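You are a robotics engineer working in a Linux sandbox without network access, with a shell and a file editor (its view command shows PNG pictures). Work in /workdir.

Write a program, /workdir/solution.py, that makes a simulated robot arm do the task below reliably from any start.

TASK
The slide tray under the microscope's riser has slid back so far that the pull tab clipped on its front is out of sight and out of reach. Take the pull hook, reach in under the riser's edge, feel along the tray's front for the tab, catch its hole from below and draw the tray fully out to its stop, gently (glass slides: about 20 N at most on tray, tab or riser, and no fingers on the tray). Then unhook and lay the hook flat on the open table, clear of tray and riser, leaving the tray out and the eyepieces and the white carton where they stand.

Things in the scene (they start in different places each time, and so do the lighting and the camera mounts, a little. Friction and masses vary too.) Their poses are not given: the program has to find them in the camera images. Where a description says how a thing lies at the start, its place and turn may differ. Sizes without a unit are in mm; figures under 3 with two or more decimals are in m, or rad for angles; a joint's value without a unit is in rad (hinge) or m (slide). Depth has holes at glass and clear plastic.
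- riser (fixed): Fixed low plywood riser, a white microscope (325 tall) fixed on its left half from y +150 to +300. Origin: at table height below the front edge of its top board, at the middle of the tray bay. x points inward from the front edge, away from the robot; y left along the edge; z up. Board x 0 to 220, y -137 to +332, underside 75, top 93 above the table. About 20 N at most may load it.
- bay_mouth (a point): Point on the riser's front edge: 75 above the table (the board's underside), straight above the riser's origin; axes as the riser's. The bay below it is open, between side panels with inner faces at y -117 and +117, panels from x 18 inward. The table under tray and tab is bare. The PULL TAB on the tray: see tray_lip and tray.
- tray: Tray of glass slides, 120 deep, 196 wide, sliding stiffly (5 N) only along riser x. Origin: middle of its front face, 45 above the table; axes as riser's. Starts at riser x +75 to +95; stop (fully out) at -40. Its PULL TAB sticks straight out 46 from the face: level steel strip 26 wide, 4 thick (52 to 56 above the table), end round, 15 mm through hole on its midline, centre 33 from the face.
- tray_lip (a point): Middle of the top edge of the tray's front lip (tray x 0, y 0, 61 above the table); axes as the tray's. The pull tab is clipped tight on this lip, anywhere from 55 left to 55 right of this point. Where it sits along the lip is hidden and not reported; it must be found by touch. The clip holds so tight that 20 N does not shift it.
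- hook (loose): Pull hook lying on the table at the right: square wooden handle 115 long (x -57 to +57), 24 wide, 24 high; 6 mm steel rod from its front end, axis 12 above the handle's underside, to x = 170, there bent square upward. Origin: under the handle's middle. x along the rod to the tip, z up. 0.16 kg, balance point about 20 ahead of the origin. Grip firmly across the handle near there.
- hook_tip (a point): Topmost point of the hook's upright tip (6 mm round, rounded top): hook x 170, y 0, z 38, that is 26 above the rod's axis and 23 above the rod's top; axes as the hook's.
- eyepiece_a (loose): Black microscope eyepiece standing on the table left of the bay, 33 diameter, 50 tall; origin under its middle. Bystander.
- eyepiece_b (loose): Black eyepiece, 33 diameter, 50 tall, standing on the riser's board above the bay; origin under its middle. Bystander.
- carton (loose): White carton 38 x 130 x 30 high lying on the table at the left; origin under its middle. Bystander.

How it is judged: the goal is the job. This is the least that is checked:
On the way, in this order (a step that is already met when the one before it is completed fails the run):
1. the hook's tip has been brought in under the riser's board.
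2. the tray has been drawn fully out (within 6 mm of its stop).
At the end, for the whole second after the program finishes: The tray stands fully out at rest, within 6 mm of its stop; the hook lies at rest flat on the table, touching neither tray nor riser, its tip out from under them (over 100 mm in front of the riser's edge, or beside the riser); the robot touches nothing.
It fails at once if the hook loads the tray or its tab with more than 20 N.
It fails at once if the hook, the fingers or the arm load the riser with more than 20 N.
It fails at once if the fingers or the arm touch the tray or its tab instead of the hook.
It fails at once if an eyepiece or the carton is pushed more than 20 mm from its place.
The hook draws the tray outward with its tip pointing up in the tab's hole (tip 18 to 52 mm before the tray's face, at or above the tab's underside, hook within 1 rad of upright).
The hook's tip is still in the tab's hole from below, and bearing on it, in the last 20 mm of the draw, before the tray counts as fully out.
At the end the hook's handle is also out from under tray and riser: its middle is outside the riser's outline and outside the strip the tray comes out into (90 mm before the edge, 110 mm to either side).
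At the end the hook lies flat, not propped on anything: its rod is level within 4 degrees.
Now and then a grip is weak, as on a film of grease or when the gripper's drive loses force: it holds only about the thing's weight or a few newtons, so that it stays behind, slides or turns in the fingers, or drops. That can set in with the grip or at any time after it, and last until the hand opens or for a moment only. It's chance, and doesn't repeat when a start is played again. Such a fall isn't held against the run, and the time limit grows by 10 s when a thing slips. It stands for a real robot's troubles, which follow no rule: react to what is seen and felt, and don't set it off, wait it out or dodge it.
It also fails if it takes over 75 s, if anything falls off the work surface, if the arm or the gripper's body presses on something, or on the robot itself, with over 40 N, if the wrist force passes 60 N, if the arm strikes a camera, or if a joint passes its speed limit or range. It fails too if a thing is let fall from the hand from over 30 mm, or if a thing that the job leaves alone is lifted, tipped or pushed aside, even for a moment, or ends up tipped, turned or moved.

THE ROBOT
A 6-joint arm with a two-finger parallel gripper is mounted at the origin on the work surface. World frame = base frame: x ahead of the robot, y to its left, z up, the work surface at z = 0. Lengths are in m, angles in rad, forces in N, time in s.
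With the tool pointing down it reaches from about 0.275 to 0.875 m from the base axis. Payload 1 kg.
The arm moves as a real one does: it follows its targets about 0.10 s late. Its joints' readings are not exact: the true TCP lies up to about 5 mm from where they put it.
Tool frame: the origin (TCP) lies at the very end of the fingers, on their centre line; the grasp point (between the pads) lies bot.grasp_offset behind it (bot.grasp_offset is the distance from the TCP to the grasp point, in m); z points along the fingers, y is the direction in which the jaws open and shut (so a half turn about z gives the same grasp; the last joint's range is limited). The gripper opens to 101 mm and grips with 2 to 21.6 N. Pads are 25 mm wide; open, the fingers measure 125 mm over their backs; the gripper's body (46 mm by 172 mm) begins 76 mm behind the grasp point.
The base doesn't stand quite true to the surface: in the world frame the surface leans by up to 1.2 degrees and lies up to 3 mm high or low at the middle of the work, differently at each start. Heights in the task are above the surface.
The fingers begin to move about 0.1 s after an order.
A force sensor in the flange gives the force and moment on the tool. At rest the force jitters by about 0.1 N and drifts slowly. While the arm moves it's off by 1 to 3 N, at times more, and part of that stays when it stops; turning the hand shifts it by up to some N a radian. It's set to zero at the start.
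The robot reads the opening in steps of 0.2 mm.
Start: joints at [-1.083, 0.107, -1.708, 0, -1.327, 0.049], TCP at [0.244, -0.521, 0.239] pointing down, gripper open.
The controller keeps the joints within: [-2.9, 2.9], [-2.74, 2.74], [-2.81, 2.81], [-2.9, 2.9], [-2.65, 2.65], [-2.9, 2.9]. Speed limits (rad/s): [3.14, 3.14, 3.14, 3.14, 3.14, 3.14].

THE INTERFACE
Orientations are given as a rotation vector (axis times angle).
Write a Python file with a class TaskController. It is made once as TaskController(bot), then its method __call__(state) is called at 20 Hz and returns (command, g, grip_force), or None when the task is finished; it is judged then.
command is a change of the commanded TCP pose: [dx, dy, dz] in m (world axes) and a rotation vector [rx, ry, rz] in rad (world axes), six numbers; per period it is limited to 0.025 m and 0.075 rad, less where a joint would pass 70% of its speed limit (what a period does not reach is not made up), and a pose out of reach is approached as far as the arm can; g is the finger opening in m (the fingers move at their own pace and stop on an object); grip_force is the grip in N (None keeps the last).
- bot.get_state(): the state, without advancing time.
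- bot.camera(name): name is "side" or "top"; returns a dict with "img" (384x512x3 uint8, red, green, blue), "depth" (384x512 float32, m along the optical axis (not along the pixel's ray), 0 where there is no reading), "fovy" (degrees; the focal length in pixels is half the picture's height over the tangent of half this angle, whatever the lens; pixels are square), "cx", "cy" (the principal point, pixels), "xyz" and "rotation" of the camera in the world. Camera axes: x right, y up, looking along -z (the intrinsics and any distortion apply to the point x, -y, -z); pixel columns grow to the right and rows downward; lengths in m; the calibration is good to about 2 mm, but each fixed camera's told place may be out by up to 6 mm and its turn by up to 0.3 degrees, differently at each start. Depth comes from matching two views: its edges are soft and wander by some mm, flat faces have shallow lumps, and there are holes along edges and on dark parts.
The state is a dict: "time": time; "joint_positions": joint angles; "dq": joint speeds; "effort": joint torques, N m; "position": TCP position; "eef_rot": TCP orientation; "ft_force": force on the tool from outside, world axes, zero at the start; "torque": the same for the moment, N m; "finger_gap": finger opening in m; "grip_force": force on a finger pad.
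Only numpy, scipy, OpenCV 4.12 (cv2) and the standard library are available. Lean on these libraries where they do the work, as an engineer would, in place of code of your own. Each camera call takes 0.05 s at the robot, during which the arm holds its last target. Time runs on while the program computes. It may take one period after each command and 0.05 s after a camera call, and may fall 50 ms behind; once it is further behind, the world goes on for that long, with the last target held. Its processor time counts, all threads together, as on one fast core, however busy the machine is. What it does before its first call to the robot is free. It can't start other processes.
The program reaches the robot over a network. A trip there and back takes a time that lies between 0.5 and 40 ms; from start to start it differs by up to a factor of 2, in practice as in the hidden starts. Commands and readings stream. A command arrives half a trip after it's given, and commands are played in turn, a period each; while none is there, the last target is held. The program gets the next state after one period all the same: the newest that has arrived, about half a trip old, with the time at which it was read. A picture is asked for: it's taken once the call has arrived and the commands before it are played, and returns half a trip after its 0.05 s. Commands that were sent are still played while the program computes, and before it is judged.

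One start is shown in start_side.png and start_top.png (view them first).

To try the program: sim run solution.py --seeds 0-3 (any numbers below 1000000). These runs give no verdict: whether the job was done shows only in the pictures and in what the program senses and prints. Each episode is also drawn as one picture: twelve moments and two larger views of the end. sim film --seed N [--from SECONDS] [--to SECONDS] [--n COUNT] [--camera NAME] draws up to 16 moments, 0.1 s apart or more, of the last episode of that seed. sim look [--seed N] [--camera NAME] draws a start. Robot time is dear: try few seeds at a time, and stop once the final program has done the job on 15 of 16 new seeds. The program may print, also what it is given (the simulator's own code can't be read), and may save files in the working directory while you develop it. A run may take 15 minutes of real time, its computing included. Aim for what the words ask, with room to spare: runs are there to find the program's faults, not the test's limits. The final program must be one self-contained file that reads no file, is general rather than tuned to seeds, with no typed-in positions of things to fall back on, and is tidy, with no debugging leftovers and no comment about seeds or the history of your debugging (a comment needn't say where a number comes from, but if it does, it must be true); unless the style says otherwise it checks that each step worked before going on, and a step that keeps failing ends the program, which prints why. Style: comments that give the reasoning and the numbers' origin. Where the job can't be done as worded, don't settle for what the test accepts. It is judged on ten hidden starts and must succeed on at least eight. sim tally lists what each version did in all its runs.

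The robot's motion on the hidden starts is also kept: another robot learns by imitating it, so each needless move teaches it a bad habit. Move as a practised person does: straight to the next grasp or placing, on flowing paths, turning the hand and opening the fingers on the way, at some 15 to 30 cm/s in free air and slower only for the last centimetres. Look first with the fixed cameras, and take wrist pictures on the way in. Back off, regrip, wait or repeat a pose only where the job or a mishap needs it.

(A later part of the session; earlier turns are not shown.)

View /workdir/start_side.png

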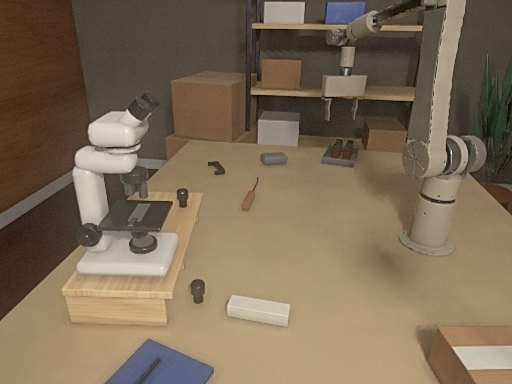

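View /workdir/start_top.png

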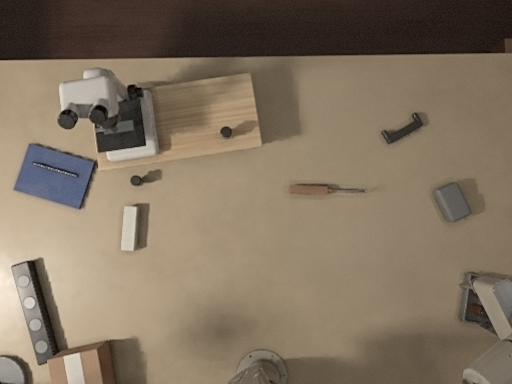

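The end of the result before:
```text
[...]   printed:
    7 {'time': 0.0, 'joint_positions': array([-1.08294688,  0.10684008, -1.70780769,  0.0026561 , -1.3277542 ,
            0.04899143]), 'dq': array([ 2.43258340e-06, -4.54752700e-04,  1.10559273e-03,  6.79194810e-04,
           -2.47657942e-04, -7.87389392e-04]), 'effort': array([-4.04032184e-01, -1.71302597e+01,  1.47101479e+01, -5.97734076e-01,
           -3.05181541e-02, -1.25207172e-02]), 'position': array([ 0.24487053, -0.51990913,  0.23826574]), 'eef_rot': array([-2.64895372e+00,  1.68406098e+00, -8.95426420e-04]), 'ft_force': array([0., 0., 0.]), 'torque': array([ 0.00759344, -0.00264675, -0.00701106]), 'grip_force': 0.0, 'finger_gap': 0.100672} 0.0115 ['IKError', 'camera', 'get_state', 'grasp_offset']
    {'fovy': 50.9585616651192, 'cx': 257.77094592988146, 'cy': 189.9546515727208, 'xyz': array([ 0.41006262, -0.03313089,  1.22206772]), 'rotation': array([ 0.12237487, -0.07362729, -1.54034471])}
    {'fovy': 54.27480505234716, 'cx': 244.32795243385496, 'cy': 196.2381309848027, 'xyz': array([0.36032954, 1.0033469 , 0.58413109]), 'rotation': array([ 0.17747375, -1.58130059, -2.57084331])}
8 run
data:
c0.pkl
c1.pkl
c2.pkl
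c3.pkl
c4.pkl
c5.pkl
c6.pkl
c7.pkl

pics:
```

```bash
cd /workdir; cat > v.py <<'E'
import numpy as np, pickle, cv2
from scipy.spatial.transform import Rotation as R
def cloud(c):
    h,w=c['depth'].shape; f=h/2/np.tan(np.radians(c['fovy'])/2)
    v,u=np.mgrid[:h,:w]; d=c['depth']
    p=np.stack([(u-c['cx'])/f*d,-(v-c['cy'])/f*d,-d],-1)
    return p@R.from_rotvec(c['rotation']).as_matrix().T+c['xyz']
def load(k): return pickle.load(open('data/c%d.pkl'%k,'rb'))
if __name__=='__main__':
  for n in('top','side'):
    ims=[load(k)[n][0]['img'][...,::-1] for k in range(8)]
    cv2.imwrite('pics/all_%s.png'%n,np.vstack([np.hstack(ims[i:i+3]+[ims[0]*0]*(3-len(ims[i:i+3]))) for i in (0,3,6)]))
  o=[]
  for n in('top','side'):
    c=load(3)[n][0]; P=cloud(c)
    z=cv2.applyColorMap(np.clip((P[...,2]+.02)/.14*255,0,255).astype(np.uint8),cv2.COLORMAP_TURBO); z[c['depth']==0]=0
    o.append(np.hstack([c['img'][...,::-1],z]))
  cv2.imwrite('pics/d.png',cv2.resize(np.vstack(o),None,fx=1.8,fy=1.8,interpolation=cv2.INTER_NEAREST))
E
python3 v.py
```

View /workdir/pics/all_top.png

View /workdir/pics/all_side.png

View /workdir/pics/d.png

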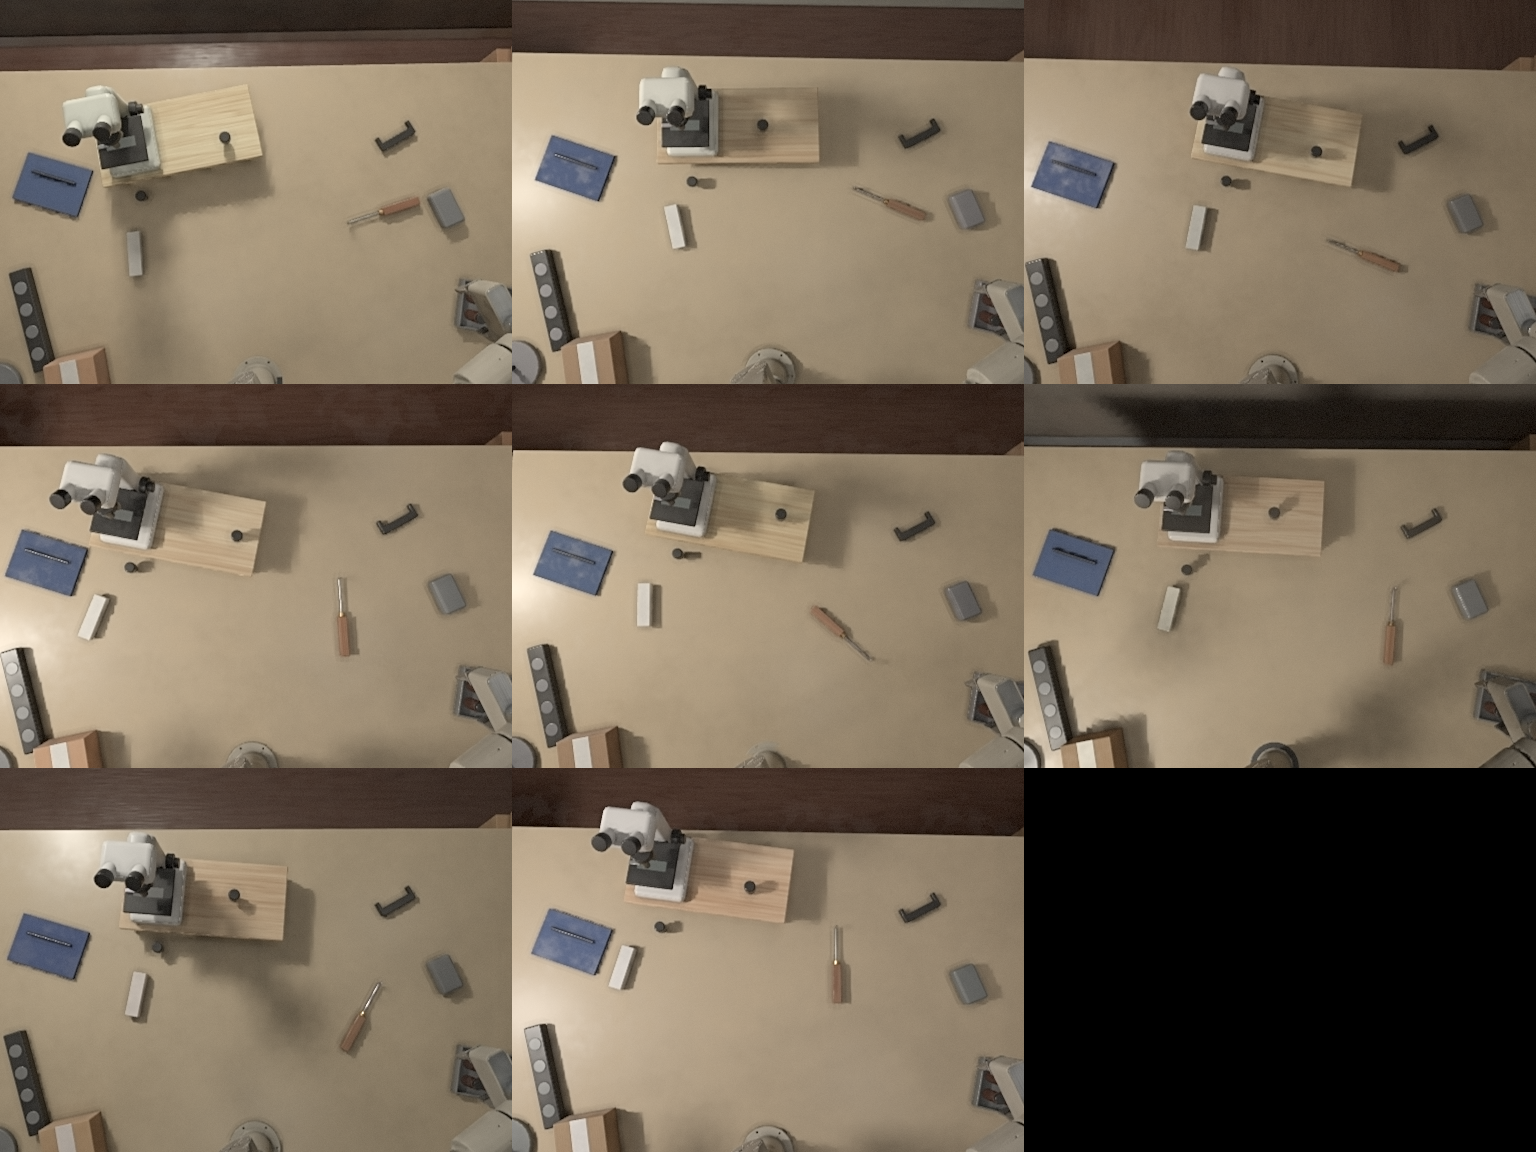

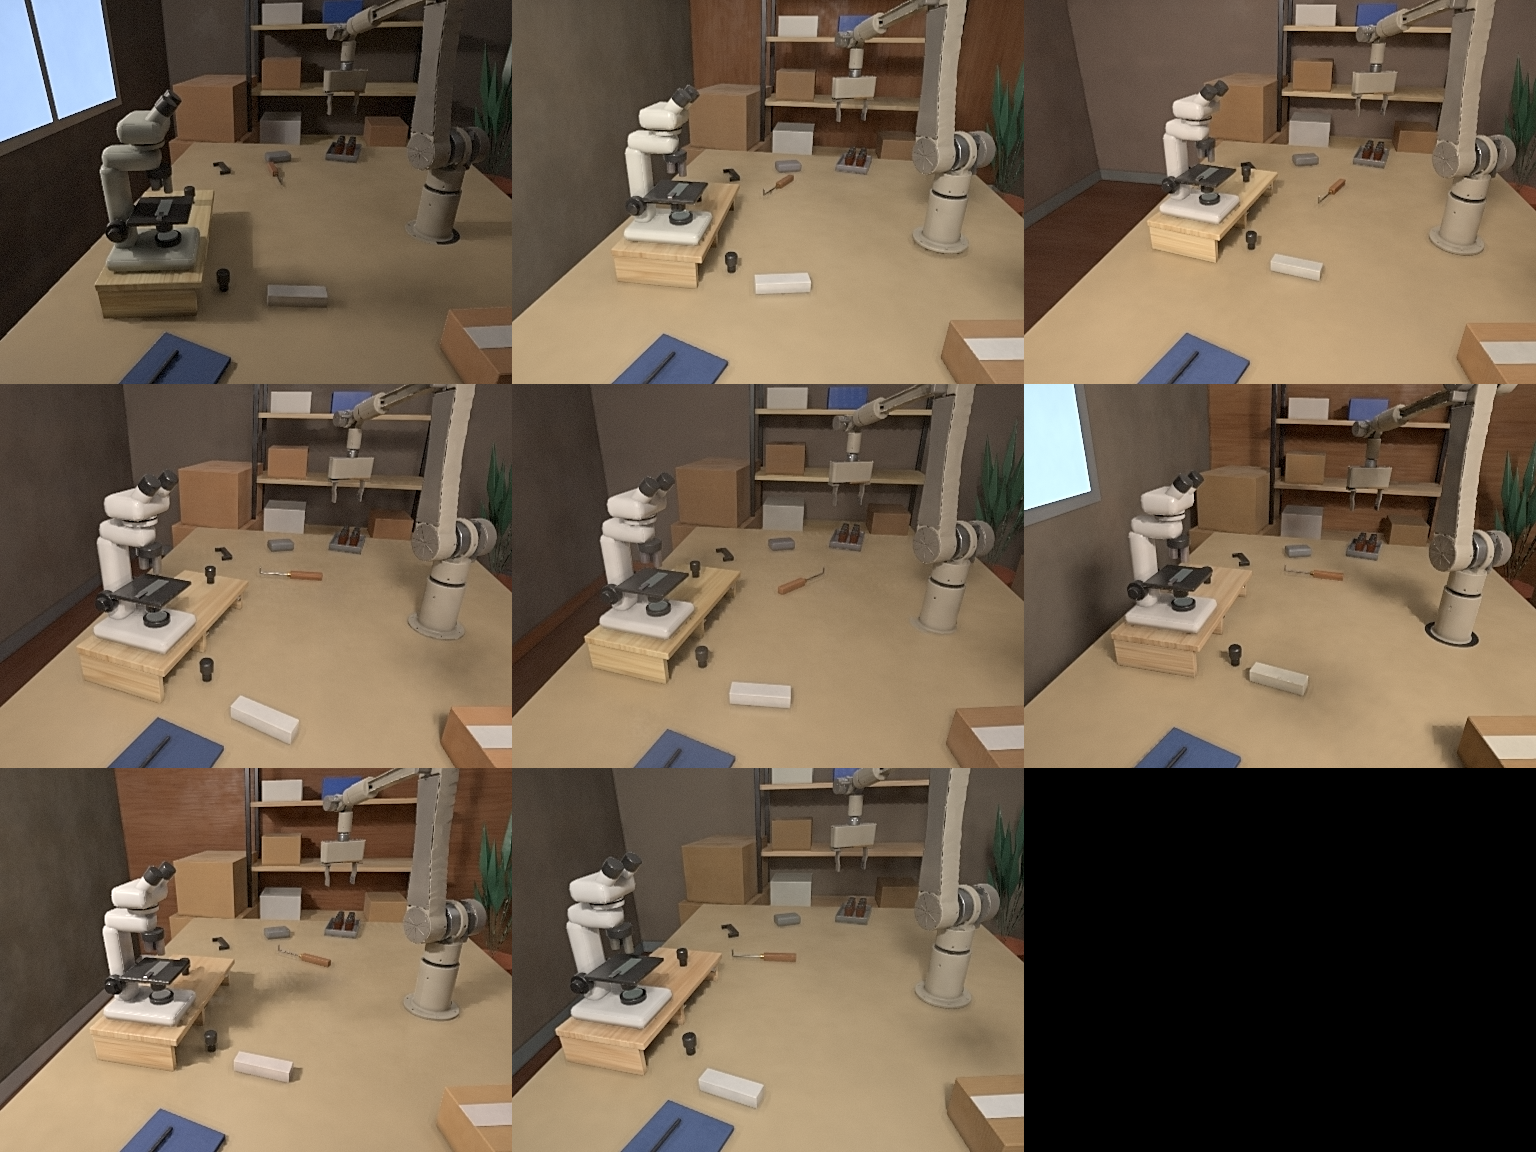

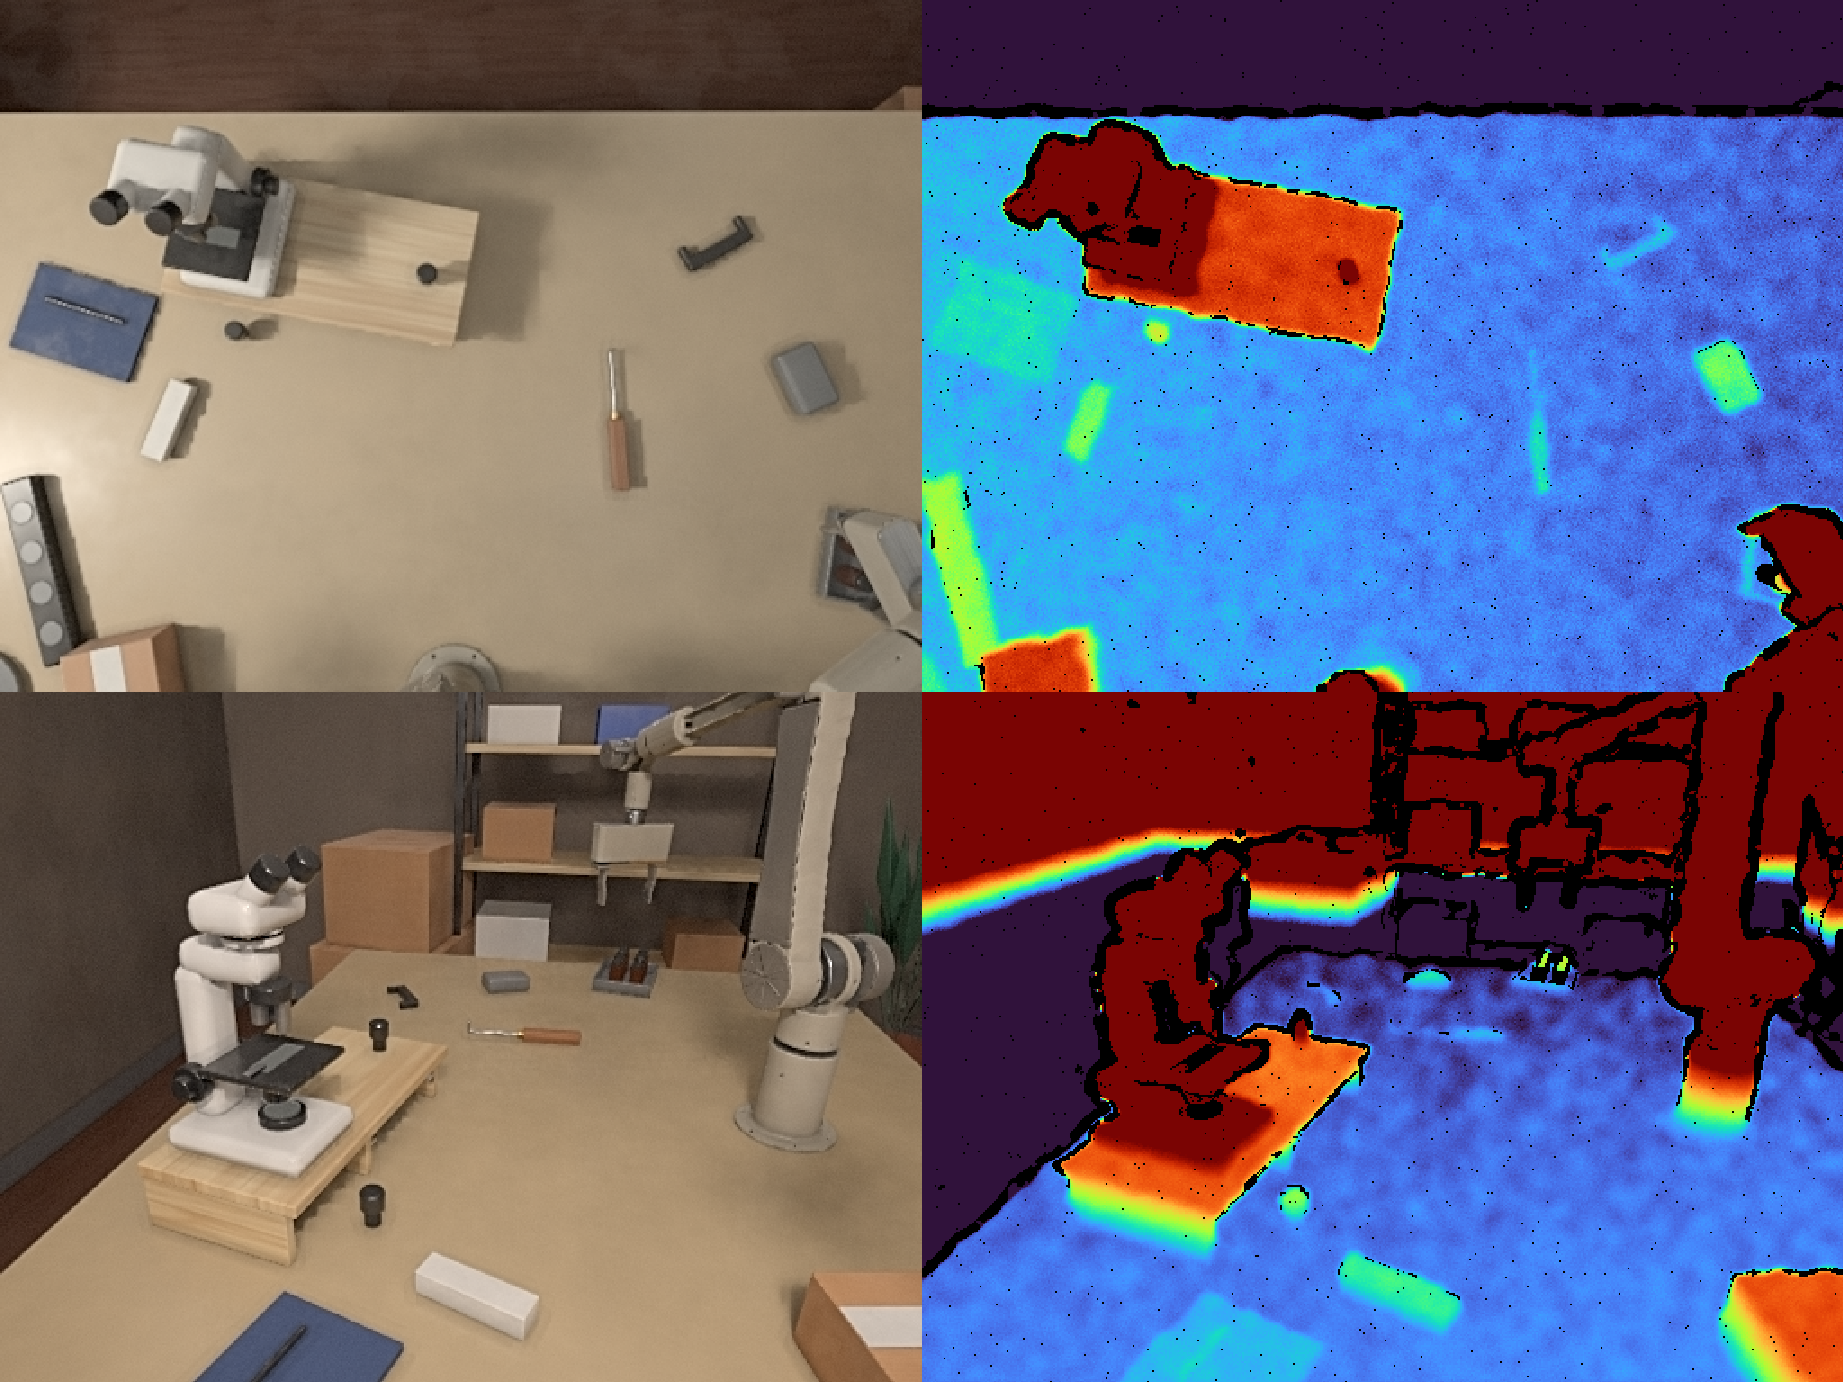

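```bash
cd /workdir; cat > p1.py <<'E'
from v import *
def plane(P,ok):
    q=P[ok]; q=q[::7]
    A=np.c_[q[:,:2],np.ones(len(q))]; c=np.array([0,0,np.median(q[:,2])])
    for t in (.02,.01,.005,.004,.004):
        m=abs(A@c-q[:,2])<t; c=np.linalg.lstsq(A[m],q[m,2],rcond=None)[0]
    return c,np.std((A@c-q[:,2])[m])
crops=[]
for k in range(8):
    d=load(k)
    for n in('top','side'):
        c=d[n][0];P=cloud(c)
        ok=(c['depth']>0)&(P[...,0]>.15)&(P[...,0]<.8)&(abs(P[...,1])<.5)&(abs(P[...,2])<.04)
        pl,s=plane(P,ok)
        H=P[...,2]-P[...,:2]@pl[:2]-pl[2]
        b=(abs(H-.093)<.008)&(P[...,0]>.5)&(abs(P[...,1])<.15)&(c['depth']>0)
        dd=(d[n][0]['depth']-d[n][1]['depth'])[ok&(d[n][1]['depth']>0)]
        print(k,n,'tilt',np.degrees(pl[:2]).round(2),'z@.5',round((pl@[.5,0,1])*1e3,1),'sd',round(s*1e3,2),'board',round(np.median(H[b])*1e3,1),'frame diff',round(dd.std()*1e3,2), 'board minx',np.percentile(P[b][:,0],2).round(3))
        if n=='top':
            im=c['img'].astype(float)+1; red=(im[...,0]-im[...,1])/im.sum(-1)
            m=(red>.075)&(P[...,0]>.25)&(P[...,0]<.8)&(P[...,1]<0)&(P[...,1]>-.6)&(H>.008)&(H<.04)
            v,u=np.nonzero(m);u=int(np.median(u));v=int(np.median(v))
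            sl=np.s_[v-64:v+64,u-64:u+64]
            z=cv2.applyColorMap(np.clip((H+.005)/.035*255,0,255).astype(np.uint8),cv2.COLORMAP_TURBO)
            r=cv2.applyColorMap(np.clip(red/.2*255,0,255).astype(np.uint8),cv2.COLORMAP_TURBO)
            crops.append(np.vstack([c['img'][sl][...,::-1],z[sl],r[sl]]))
cv2.imwrite('pics/d.png',cv2.resize(np.vstack([np.hstack(crops[:4]),np.hstack(crops[4:])]),None,fx=2.5,fy=2.5,interpolation=cv2.INTER_NEAREST))
E
python3 p1.py; sim look --seed 20 --camera top; ls pics
```

View /workdir/pics/d.png

```text
0 top tilt [-1.04  0.2 ] z@.5 -2.5 sd 2.09 board 92.3 frame diff 4.01 board minx 0.648
0 side tilt [-1.16 -0.09] z@.5 -3.2 sd 1.94 board 94.3 frame diff 4.63 board minx 0.642
1 top tilt [1.09 0.13] z@.5 5.8 sd 2.1 board 92.0 frame diff 4.04 board minx 0.628
1 side tilt [1.07 0.1 ] z@.5 -1.6 sd 1.86 board 94.4 frame diff 4.88 board minx 0.62
2 top tilt [0.3  0.81] z@.5 -3.3 sd 2.11 board 93.5 frame diff 4.02 board minx 0.608
2 side tilt [0.37 0.98] z@.5 -6.4 sd 1.92 board 92.5 frame diff 4.42 board minx 0.599
3 top tilt [0.01 0.76] z@.5 5.3 sd 2.06 board 92.3 frame diff 3.88 board minx 0.575
3 side tilt [-0.33  0.75] z@.5 -4.4 sd 1.86 board 92.7 frame diff 5.2 board minx 0.564
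4 top tilt [-0.73 -0.23] z@.5 2.0 sd 2.07 board 91.9 frame diff 4.03 board minx 0.619
4 side tilt [-0.78 -0.01] z@.5 -1.5 sd 1.85 board 91.6 frame diff 4.54 board minx 0.621
5 top tilt [-0.73 -0.04] z@.5 10.5 sd 2.07 board 92.0 frame diff 3.91 board minx 0.633
5 side tilt [-0.52  0.22] z@.5 2.1 sd 1.87 board 94.2 frame diff 4.6 board minx 0.627
6 top tilt [-0.02  1.01] z@.5 -2.3 sd 2.07 board 92.0 frame diff 3.98 board minx 0.615
6 side tilt [-0.04  1.21] z@.5 -5.3 sd 1.93 board 94.3 frame diff 4.67 board minx 0.608
7 top tilt [0.72 0.88] z@.5 -0.8 sd 2.07 board 92.7 frame diff 3.91 board minx 0.674
7 side tilt [0.56 0.92] z@.5 3.4 sd 1.88 board 93.2 frame diff 4.56 board minx 0.667
picture: /workdir/pics/look_1.png
all_side.png
all_top.png
d.png
look_1.png
```

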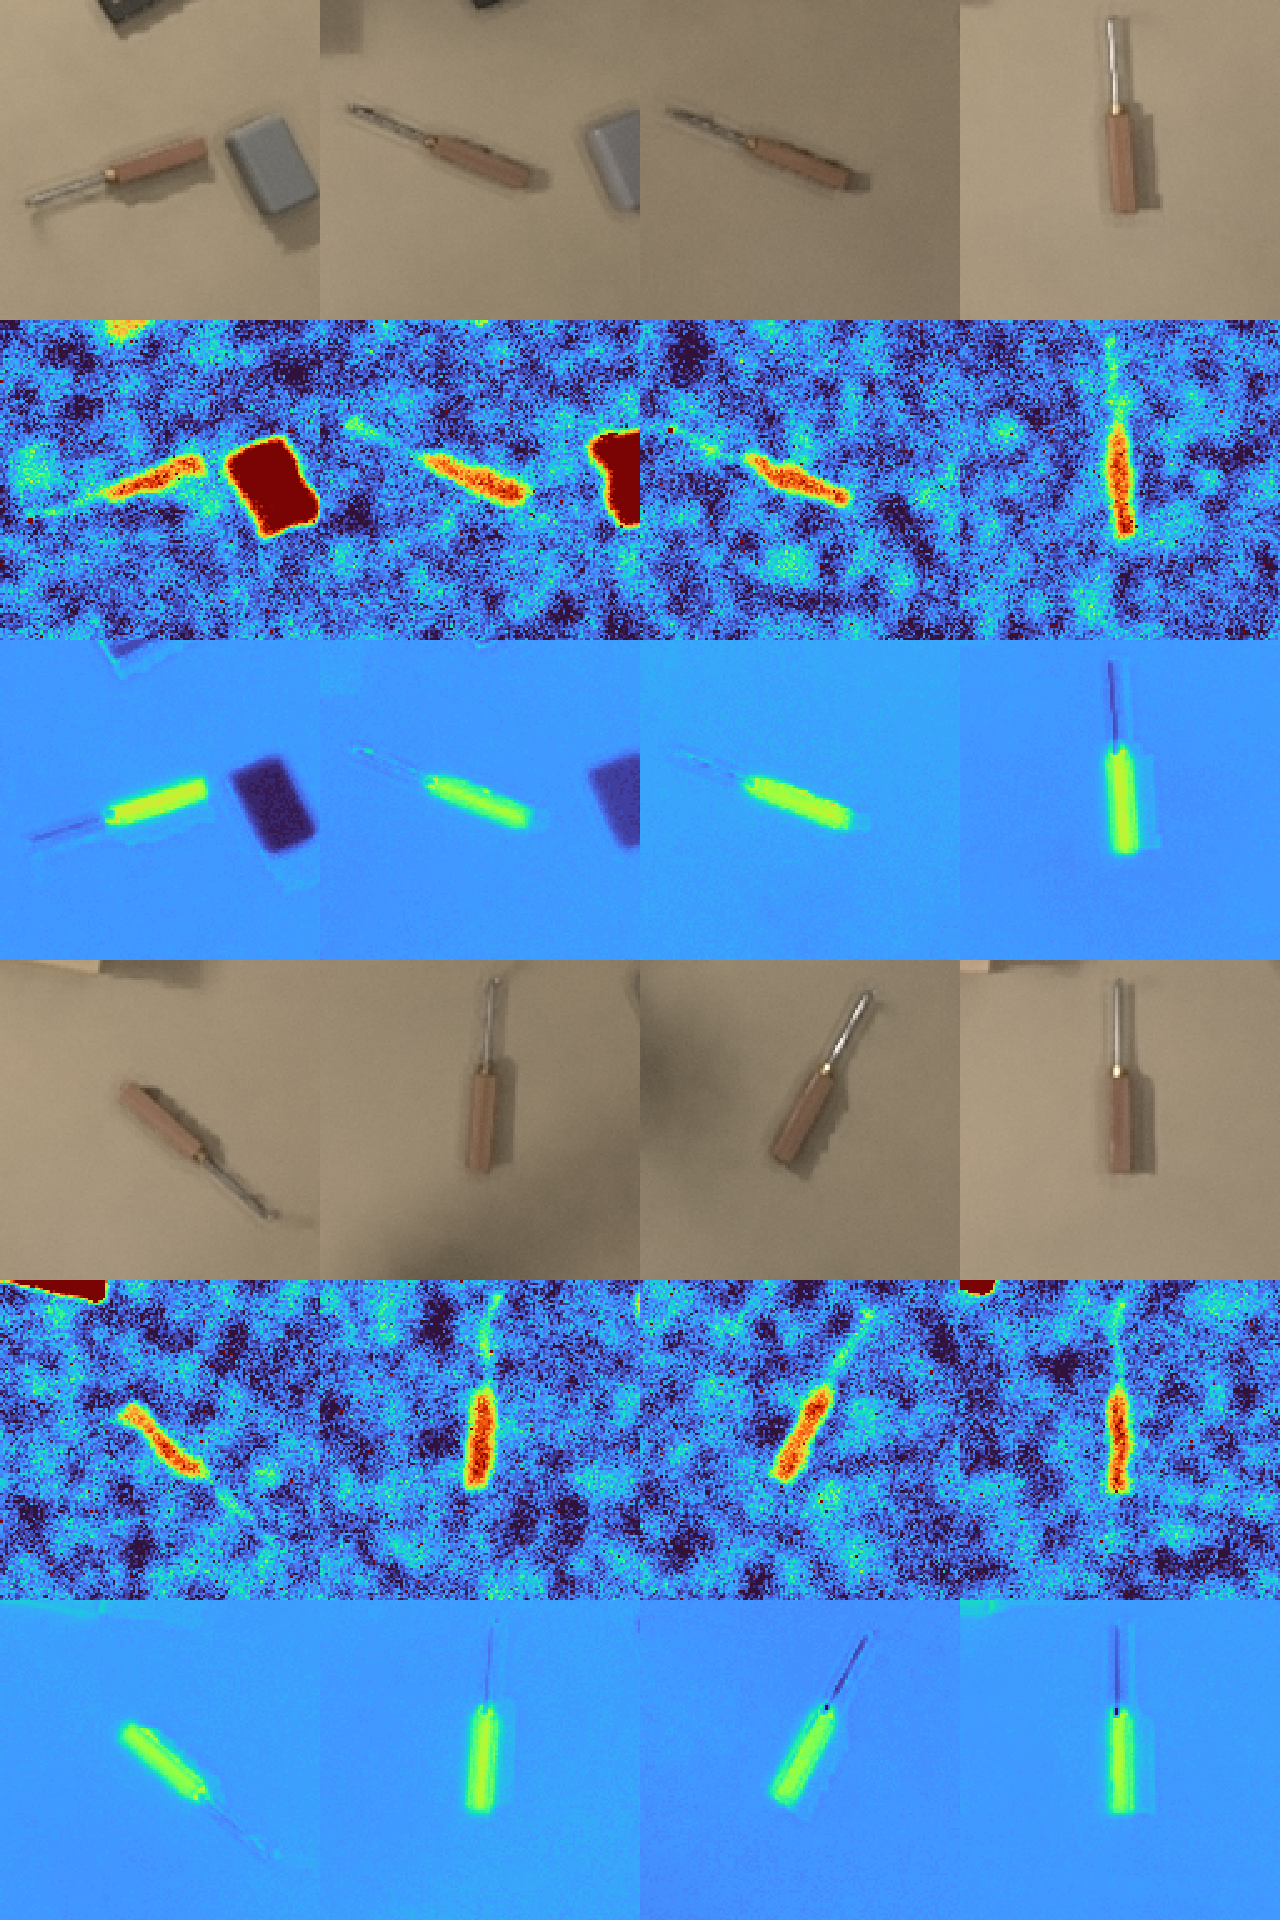

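```bash
cd /workdir; cat > per.py <<'E'
import cv2
import numpy as np
from scipy import ndimage
from scipy.spatial.transform import Rotation

BOARD_TOP = 0.093
BOARD_DEPTH = 0.220
BOARD_RIGHT, BOARD_LEFT = -0.137, 0.332

def heading(yaw):
    return np.array([np.cos(yaw), np.sin(yaw)])

def wrap(a):
    return (a + np.pi) % (2 * np.pi) - np.pi

class View:
    def __init__(self, shot, table=None):
        self.img = shot["img"].astype(np.float32)
        self.depth = shot["depth"]
        rows, cols = self.depth.shape
        self.focal = rows / 2 / np.tan(np.radians(shot["fovy"]) / 2)
        self.centre = np.array([shot["cx"], shot["cy"]])
        self.axes = Rotation.from_rotvec(shot["rotation"]).as_matrix()
        self.eye = np.array(shot["xyz"], float)
        if table is not None:
            self.axes = table.T @ self.axes
            self.eye = table.T @ self.eye
        v, u = np.mgrid[:rows, :cols].astype(np.float32)
        rays = np.dstack([(u - shot["cx"]) / self.focal, (shot["cy"] - v) / self.focal, -np.ones_like(u)])
        self.rays = rays.astype(np.float32) @ self.axes.T.astype(np.float32)
        self.points = self.eye.astype(np.float32) + self.rays * self.depth[..., None]
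        self.valid = self.depth > 0
        self.plane = self.fit_table()
        self.height = self.points[..., 2] - self.points[..., :2] @ self.plane[:2] - self.plane[2]
        self.height[~self.valid] = 0
        self.red = (self.img[..., 0] - self.img[..., 1]) / (self.img.sum(-1) + 3)

    def fit_table(self):
        p = self.points[::3, ::3][self.valid[::3, ::3]]
        p = p[(p[:, 0] > 0.15) & (p[:, 0] < 0.8) & (abs(p[:, 1]) < 0.5) & (abs(p[:, 2]) < 0.04)]
        a = np.c_[p[:, :2], np.ones(len(p))]
        plane = np.array([0, 0, np.median(p[:, 2])])
        for band in (0.02, 0.01, 0.005, 0.004):
            near = abs(a @ plane - p[:, 2]) < band
            plane = np.linalg.lstsq(a[near], p[near, 2], rcond=None)[0]
        return plane

    def at_height(self, mask, height):
        rays = self.rays[mask]
        normal = np.r_[-self.plane[:2], 1]
        reach = (self.plane[2] + height - normal @ self.eye) / (rays @ normal)
        return self.eye[:2] + rays[:, :2] * reach[:, None]

    def project(self, p):
        p = np.array(p, float)
        p[..., 2] += p[..., :2] @ self.plane[:2] + self.plane[2]
        c = (p - self.eye) @ self.axes
        return self.centre + self.focal * c[..., :2] * [1, -1] / -c[..., 2:]

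    def sample(self, field, p):
        uv = self.project(p)
        return ndimage.map_coordinates(field, [uv[..., 1], uv[..., 0]], order=1, mode="nearest")

def find_riser(view):
    flat = view.valid & (abs(view.height - BOARD_TOP) < 0.009) & (view.points[..., 0] > 0.3)
    flat = ndimage.binary_opening(flat, iterations=1)
    labels, count = ndimage.label(flat)
    board = labels == 1 + np.argmax(np.bincount(labels.ravel())[1:])
    xy = view.at_height(board, BOARD_TOP)
    yaw = np.radians(cv2.minAreaRect(xy.astype(np.float32))[2])
    yaw = (yaw + np.pi / 4) % (np.pi / 2) - np.pi / 4
    def outline(along, across, lo, hi, pick):
        edges = np.arange(lo, hi, 0.008)
        return np.array([(e + 0.004, pick(across[m])) for e in edges for m in [(along >= e) & (along < e + 0.008)] if m.any()])
    for _ in range(2):
        x, y = xy @ heading(yaw), xy @ heading(yaw + np.pi / 2)
        right = np.percentile(y, 0.5)
        front = outline(y, x, right + 0.015, right + 0.26, np.min)
        back = outline(y, x, right + 0.015, right + 0.26, np.max)
        long_front = outline(y, x, right + 0.015, right + 0.45, np.min)
        from scipy.stats import theilslopes
        s1=theilslopes(long_front[:,1],long_front[:,0])[0]; s2=theilslopes(back[:,1],back[:,0])[0]
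        yaw -= 0.75*s1+0.25*s2
    x0, x1 = np.median(front[:, 1]), np.median(back[:, 1])
    shrink = (BOARD_DEPTH - (x1 - x0)) / 2
    y0 = np.median(outline(x, y, x0 + 0.015, x1 - 0.015, np.min)[:, 1])
    print('shrink',round(shrink*1e3,1),'slopes',np.degrees([s1,s2]).round(2),'len',round((np.percentile(y,99.9)-y0)*1e3),end=' ')
    x, y = xy @ heading(yaw), xy @ heading(yaw + np.pi / 2)
    return (x0 - shrink) * heading(yaw) + (y0 - shrink - BOARD_RIGHT) * heading(yaw + np.pi / 2), yaw

def find_hook(view):
    table_red = np.median(view.red[view.valid & (abs(view.height) < 0.004)])
    mask = (view.red > table_red + 0.03) & (view.height > -0.01) & (view.height < 0.045)
    labels, count = ndimage.label(mask)
    best = None
    for k in 1 + np.flatnonzero(np.bincount(labels.ravel())[1:] > 100):
        blob = labels == k
        xy = view.at_height(blob, 0.014)
        mid = xy.mean(0)
        var, vec = np.linalg.eigh(np.cov(xy.T))
        width, length = np.sqrt(12 * var)
        tall = np.percentile(view.height[blob], 75)
        misfit = abs(length - 0.12) / 0.025 + abs(width - 0.028) / 0.015 + abs(tall-0.022)/0.015
        if misfit < 2 and (best is None or misfit < best[0]):
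            best = misfit, mid, np.arctan2(vec[1, 1], vec[0, 1]),length,width,tall
    _, mid, yaw = best[:3]
    grey = view.img.mean(-1)
    def rod(yaw):
        s, t = np.meshgrid(np.arange(0.075, 0.165, 0.003), np.arange(-0.009, 0.0091, 0.0015))
        xy = mid + s[..., None] * heading(yaw) + t[..., None] * heading(yaw + np.pi / 2)
        g = view.sample(grey, np.dstack([xy, np.full_like(s, 0.012)]))
        return np.median(g.std(0) / g.mean(0))
    a,b=rod(yaw),rod(yaw+np.pi)
    print('hook',np.round(best[3:],4),round(a,3),round(b,3),end=' ')
    return mid, wrap(yaw if a>b else yaw+np.pi)
if __name__=='__main__':
    from v import load
    import time
    for k in range(8):
        d=load(k)
        for j in range(2):
            t=time.time()
            v=View(d['top'][j]); r=find_riser(v); h=find_hook(v)
            print(k,r[0].round(4),np.degrees(r[1]).round(2),h[0].round(4),np.degrees(h[1]).round(1),round(time.time()-t,3))
E
python3 per.py
for s in 21 22 23 24 25 26 27 28 29 30 31 32 33 34 35; do sim look --seed $s --camera top >/dev/null; done; python3 -c "
import cv2,numpy as np
ims=[cv2.resize(cv2.imread('pics/look_%d.png'%i),(448,336)) for i in range(1,17)]
cv2.imwrite('pics/d.png',np.vstack([np.hstack(ims[i:i+4]) for i in (0,4,8,12)]))"
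```

View /workdir/pics/d.png

```text
shrink 7.0 slopes [-0.29  1.01] len 458 hook [0.1237 0.0283 0.0219] 0.071 0.067 0 [0.6317 0.1164] 9.86 [ 0.5041 -0.4358] 106.9 0.53
shrink 7.0 slopes [-0.13  0.37] len 456 hook [0.1235 0.0282 0.0227] 0.073 0.067 0 [0.631  0.1171] 9.93 [ 0.5041 -0.4357] 106.8 0.051
shrink 8.7 slopes [-0.14  0.58] len 453 hook [0.1212 0.0285 0.0224] 0.116 0.008 1 [0.6161 0.005 ] 1.66 [ 0.4957 -0.4016] 69.5 0.058
shrink 8.2 slopes [ 0.46 -0.29] len 367 hook [0.1218 0.0286 0.021 ] 0.112 0.009 1 [0.6161 0.0025] 1.51 [ 0.4958 -0.4016] 69.2 0.052
shrink 5.7 slopes [-0.16  0.5 ] len 453 hook [0.1265 0.029  0.0219] 0.136 0.008 2 [ 0.5979 -0.0776] -9.51 [ 0.3594 -0.318 ] 70.4 0.053
shrink 5.8 slopes [-0.09  0.38] len 455 hook [0.1256 0.0288 0.0206] 0.132 0.007 2 [ 0.5978 -0.0792] -9.19 [ 0.3591 -0.3184] 70.0 0.054
shrink 5.8 slopes [ 0.13 -0.41] len 452 hook [0.1189 0.0323 0.0223] 0.005 0.188 3 [0.5779 0.134 ] -11.43 [ 0.3834 -0.2693] 2.8 0.052
shrink 6.5 slopes [ 0.11 -0.35] len 453 hook [0.1186 0.0326 0.0215] 0.005 0.184 3 [0.5792 0.1328] -10.96 [ 0.3834 -0.2694] 3.1 0.053
shrink 7.4 slopes [ 0.09 -0.26] len 452 hook [0.1173 0.0299 0.0211] 0.004 0.105 4 [0.616  0.0449] -9.97 [ 0.4268 -0.1753] -131.2 0.051
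shrink 6.6 slopes [ 0.12 -0.37] len 449 hook [0.1176 0.0298 0.0214] 0.005 0.111 4 [0.6178 0.0433] -9.76 [ 0.4266 -0.1758] -131.7 0.052
shrink 8.2 slopes [-0.36  1.02] len 445 hook [0.116  0.0313 0.0237] 0.013 0.085 5 [0.6209 0.0051] -2.29 [ 0.3626 -0.3427] -4.6 0.053
shrink 7.9 slopes [-0.26  0.79] len 446 hook [0.117  0.0312 0.0223] 0.014 0.086 5 [0.6213 0.0064] -2.23 [ 0.3625 -0.3428] -4.5 0.051
shrink 6.3 slopes [ 0.24 -0.65] len 454 hook [0.1166 0.0317 0.0217] 0.007 0.262 6 [0.6068 0.0491] -5.17 [ 0.3247 -0.2956] -32.6 0.047
shrink 8.0 slopes [-0.02  0.28] len 451 hook [0.1166 0.0317 0.0216] 0.008 0.271 6 [0.6072 0.0487] -5.37 [ 0.3246 -0.2954] -32.3 0.049
shrink 6.9 slopes [ 0.22 -0.46] len 453 hook [0.1184 0.0273 0.0227] 0.005 0.153 7 [0.6681 0.0999] -5.7 [ 0.4932 -0.1972] 1.4 0.052
shrink 6.8 slopes [ 0.23 -0.91] len 449 hook [0.1178 0.0278 0.024 ] 0.005 0.148 7 [0.6686 0.1026] -5.84 [ 0.4933 -0.197 ] 1.7 0.051
```

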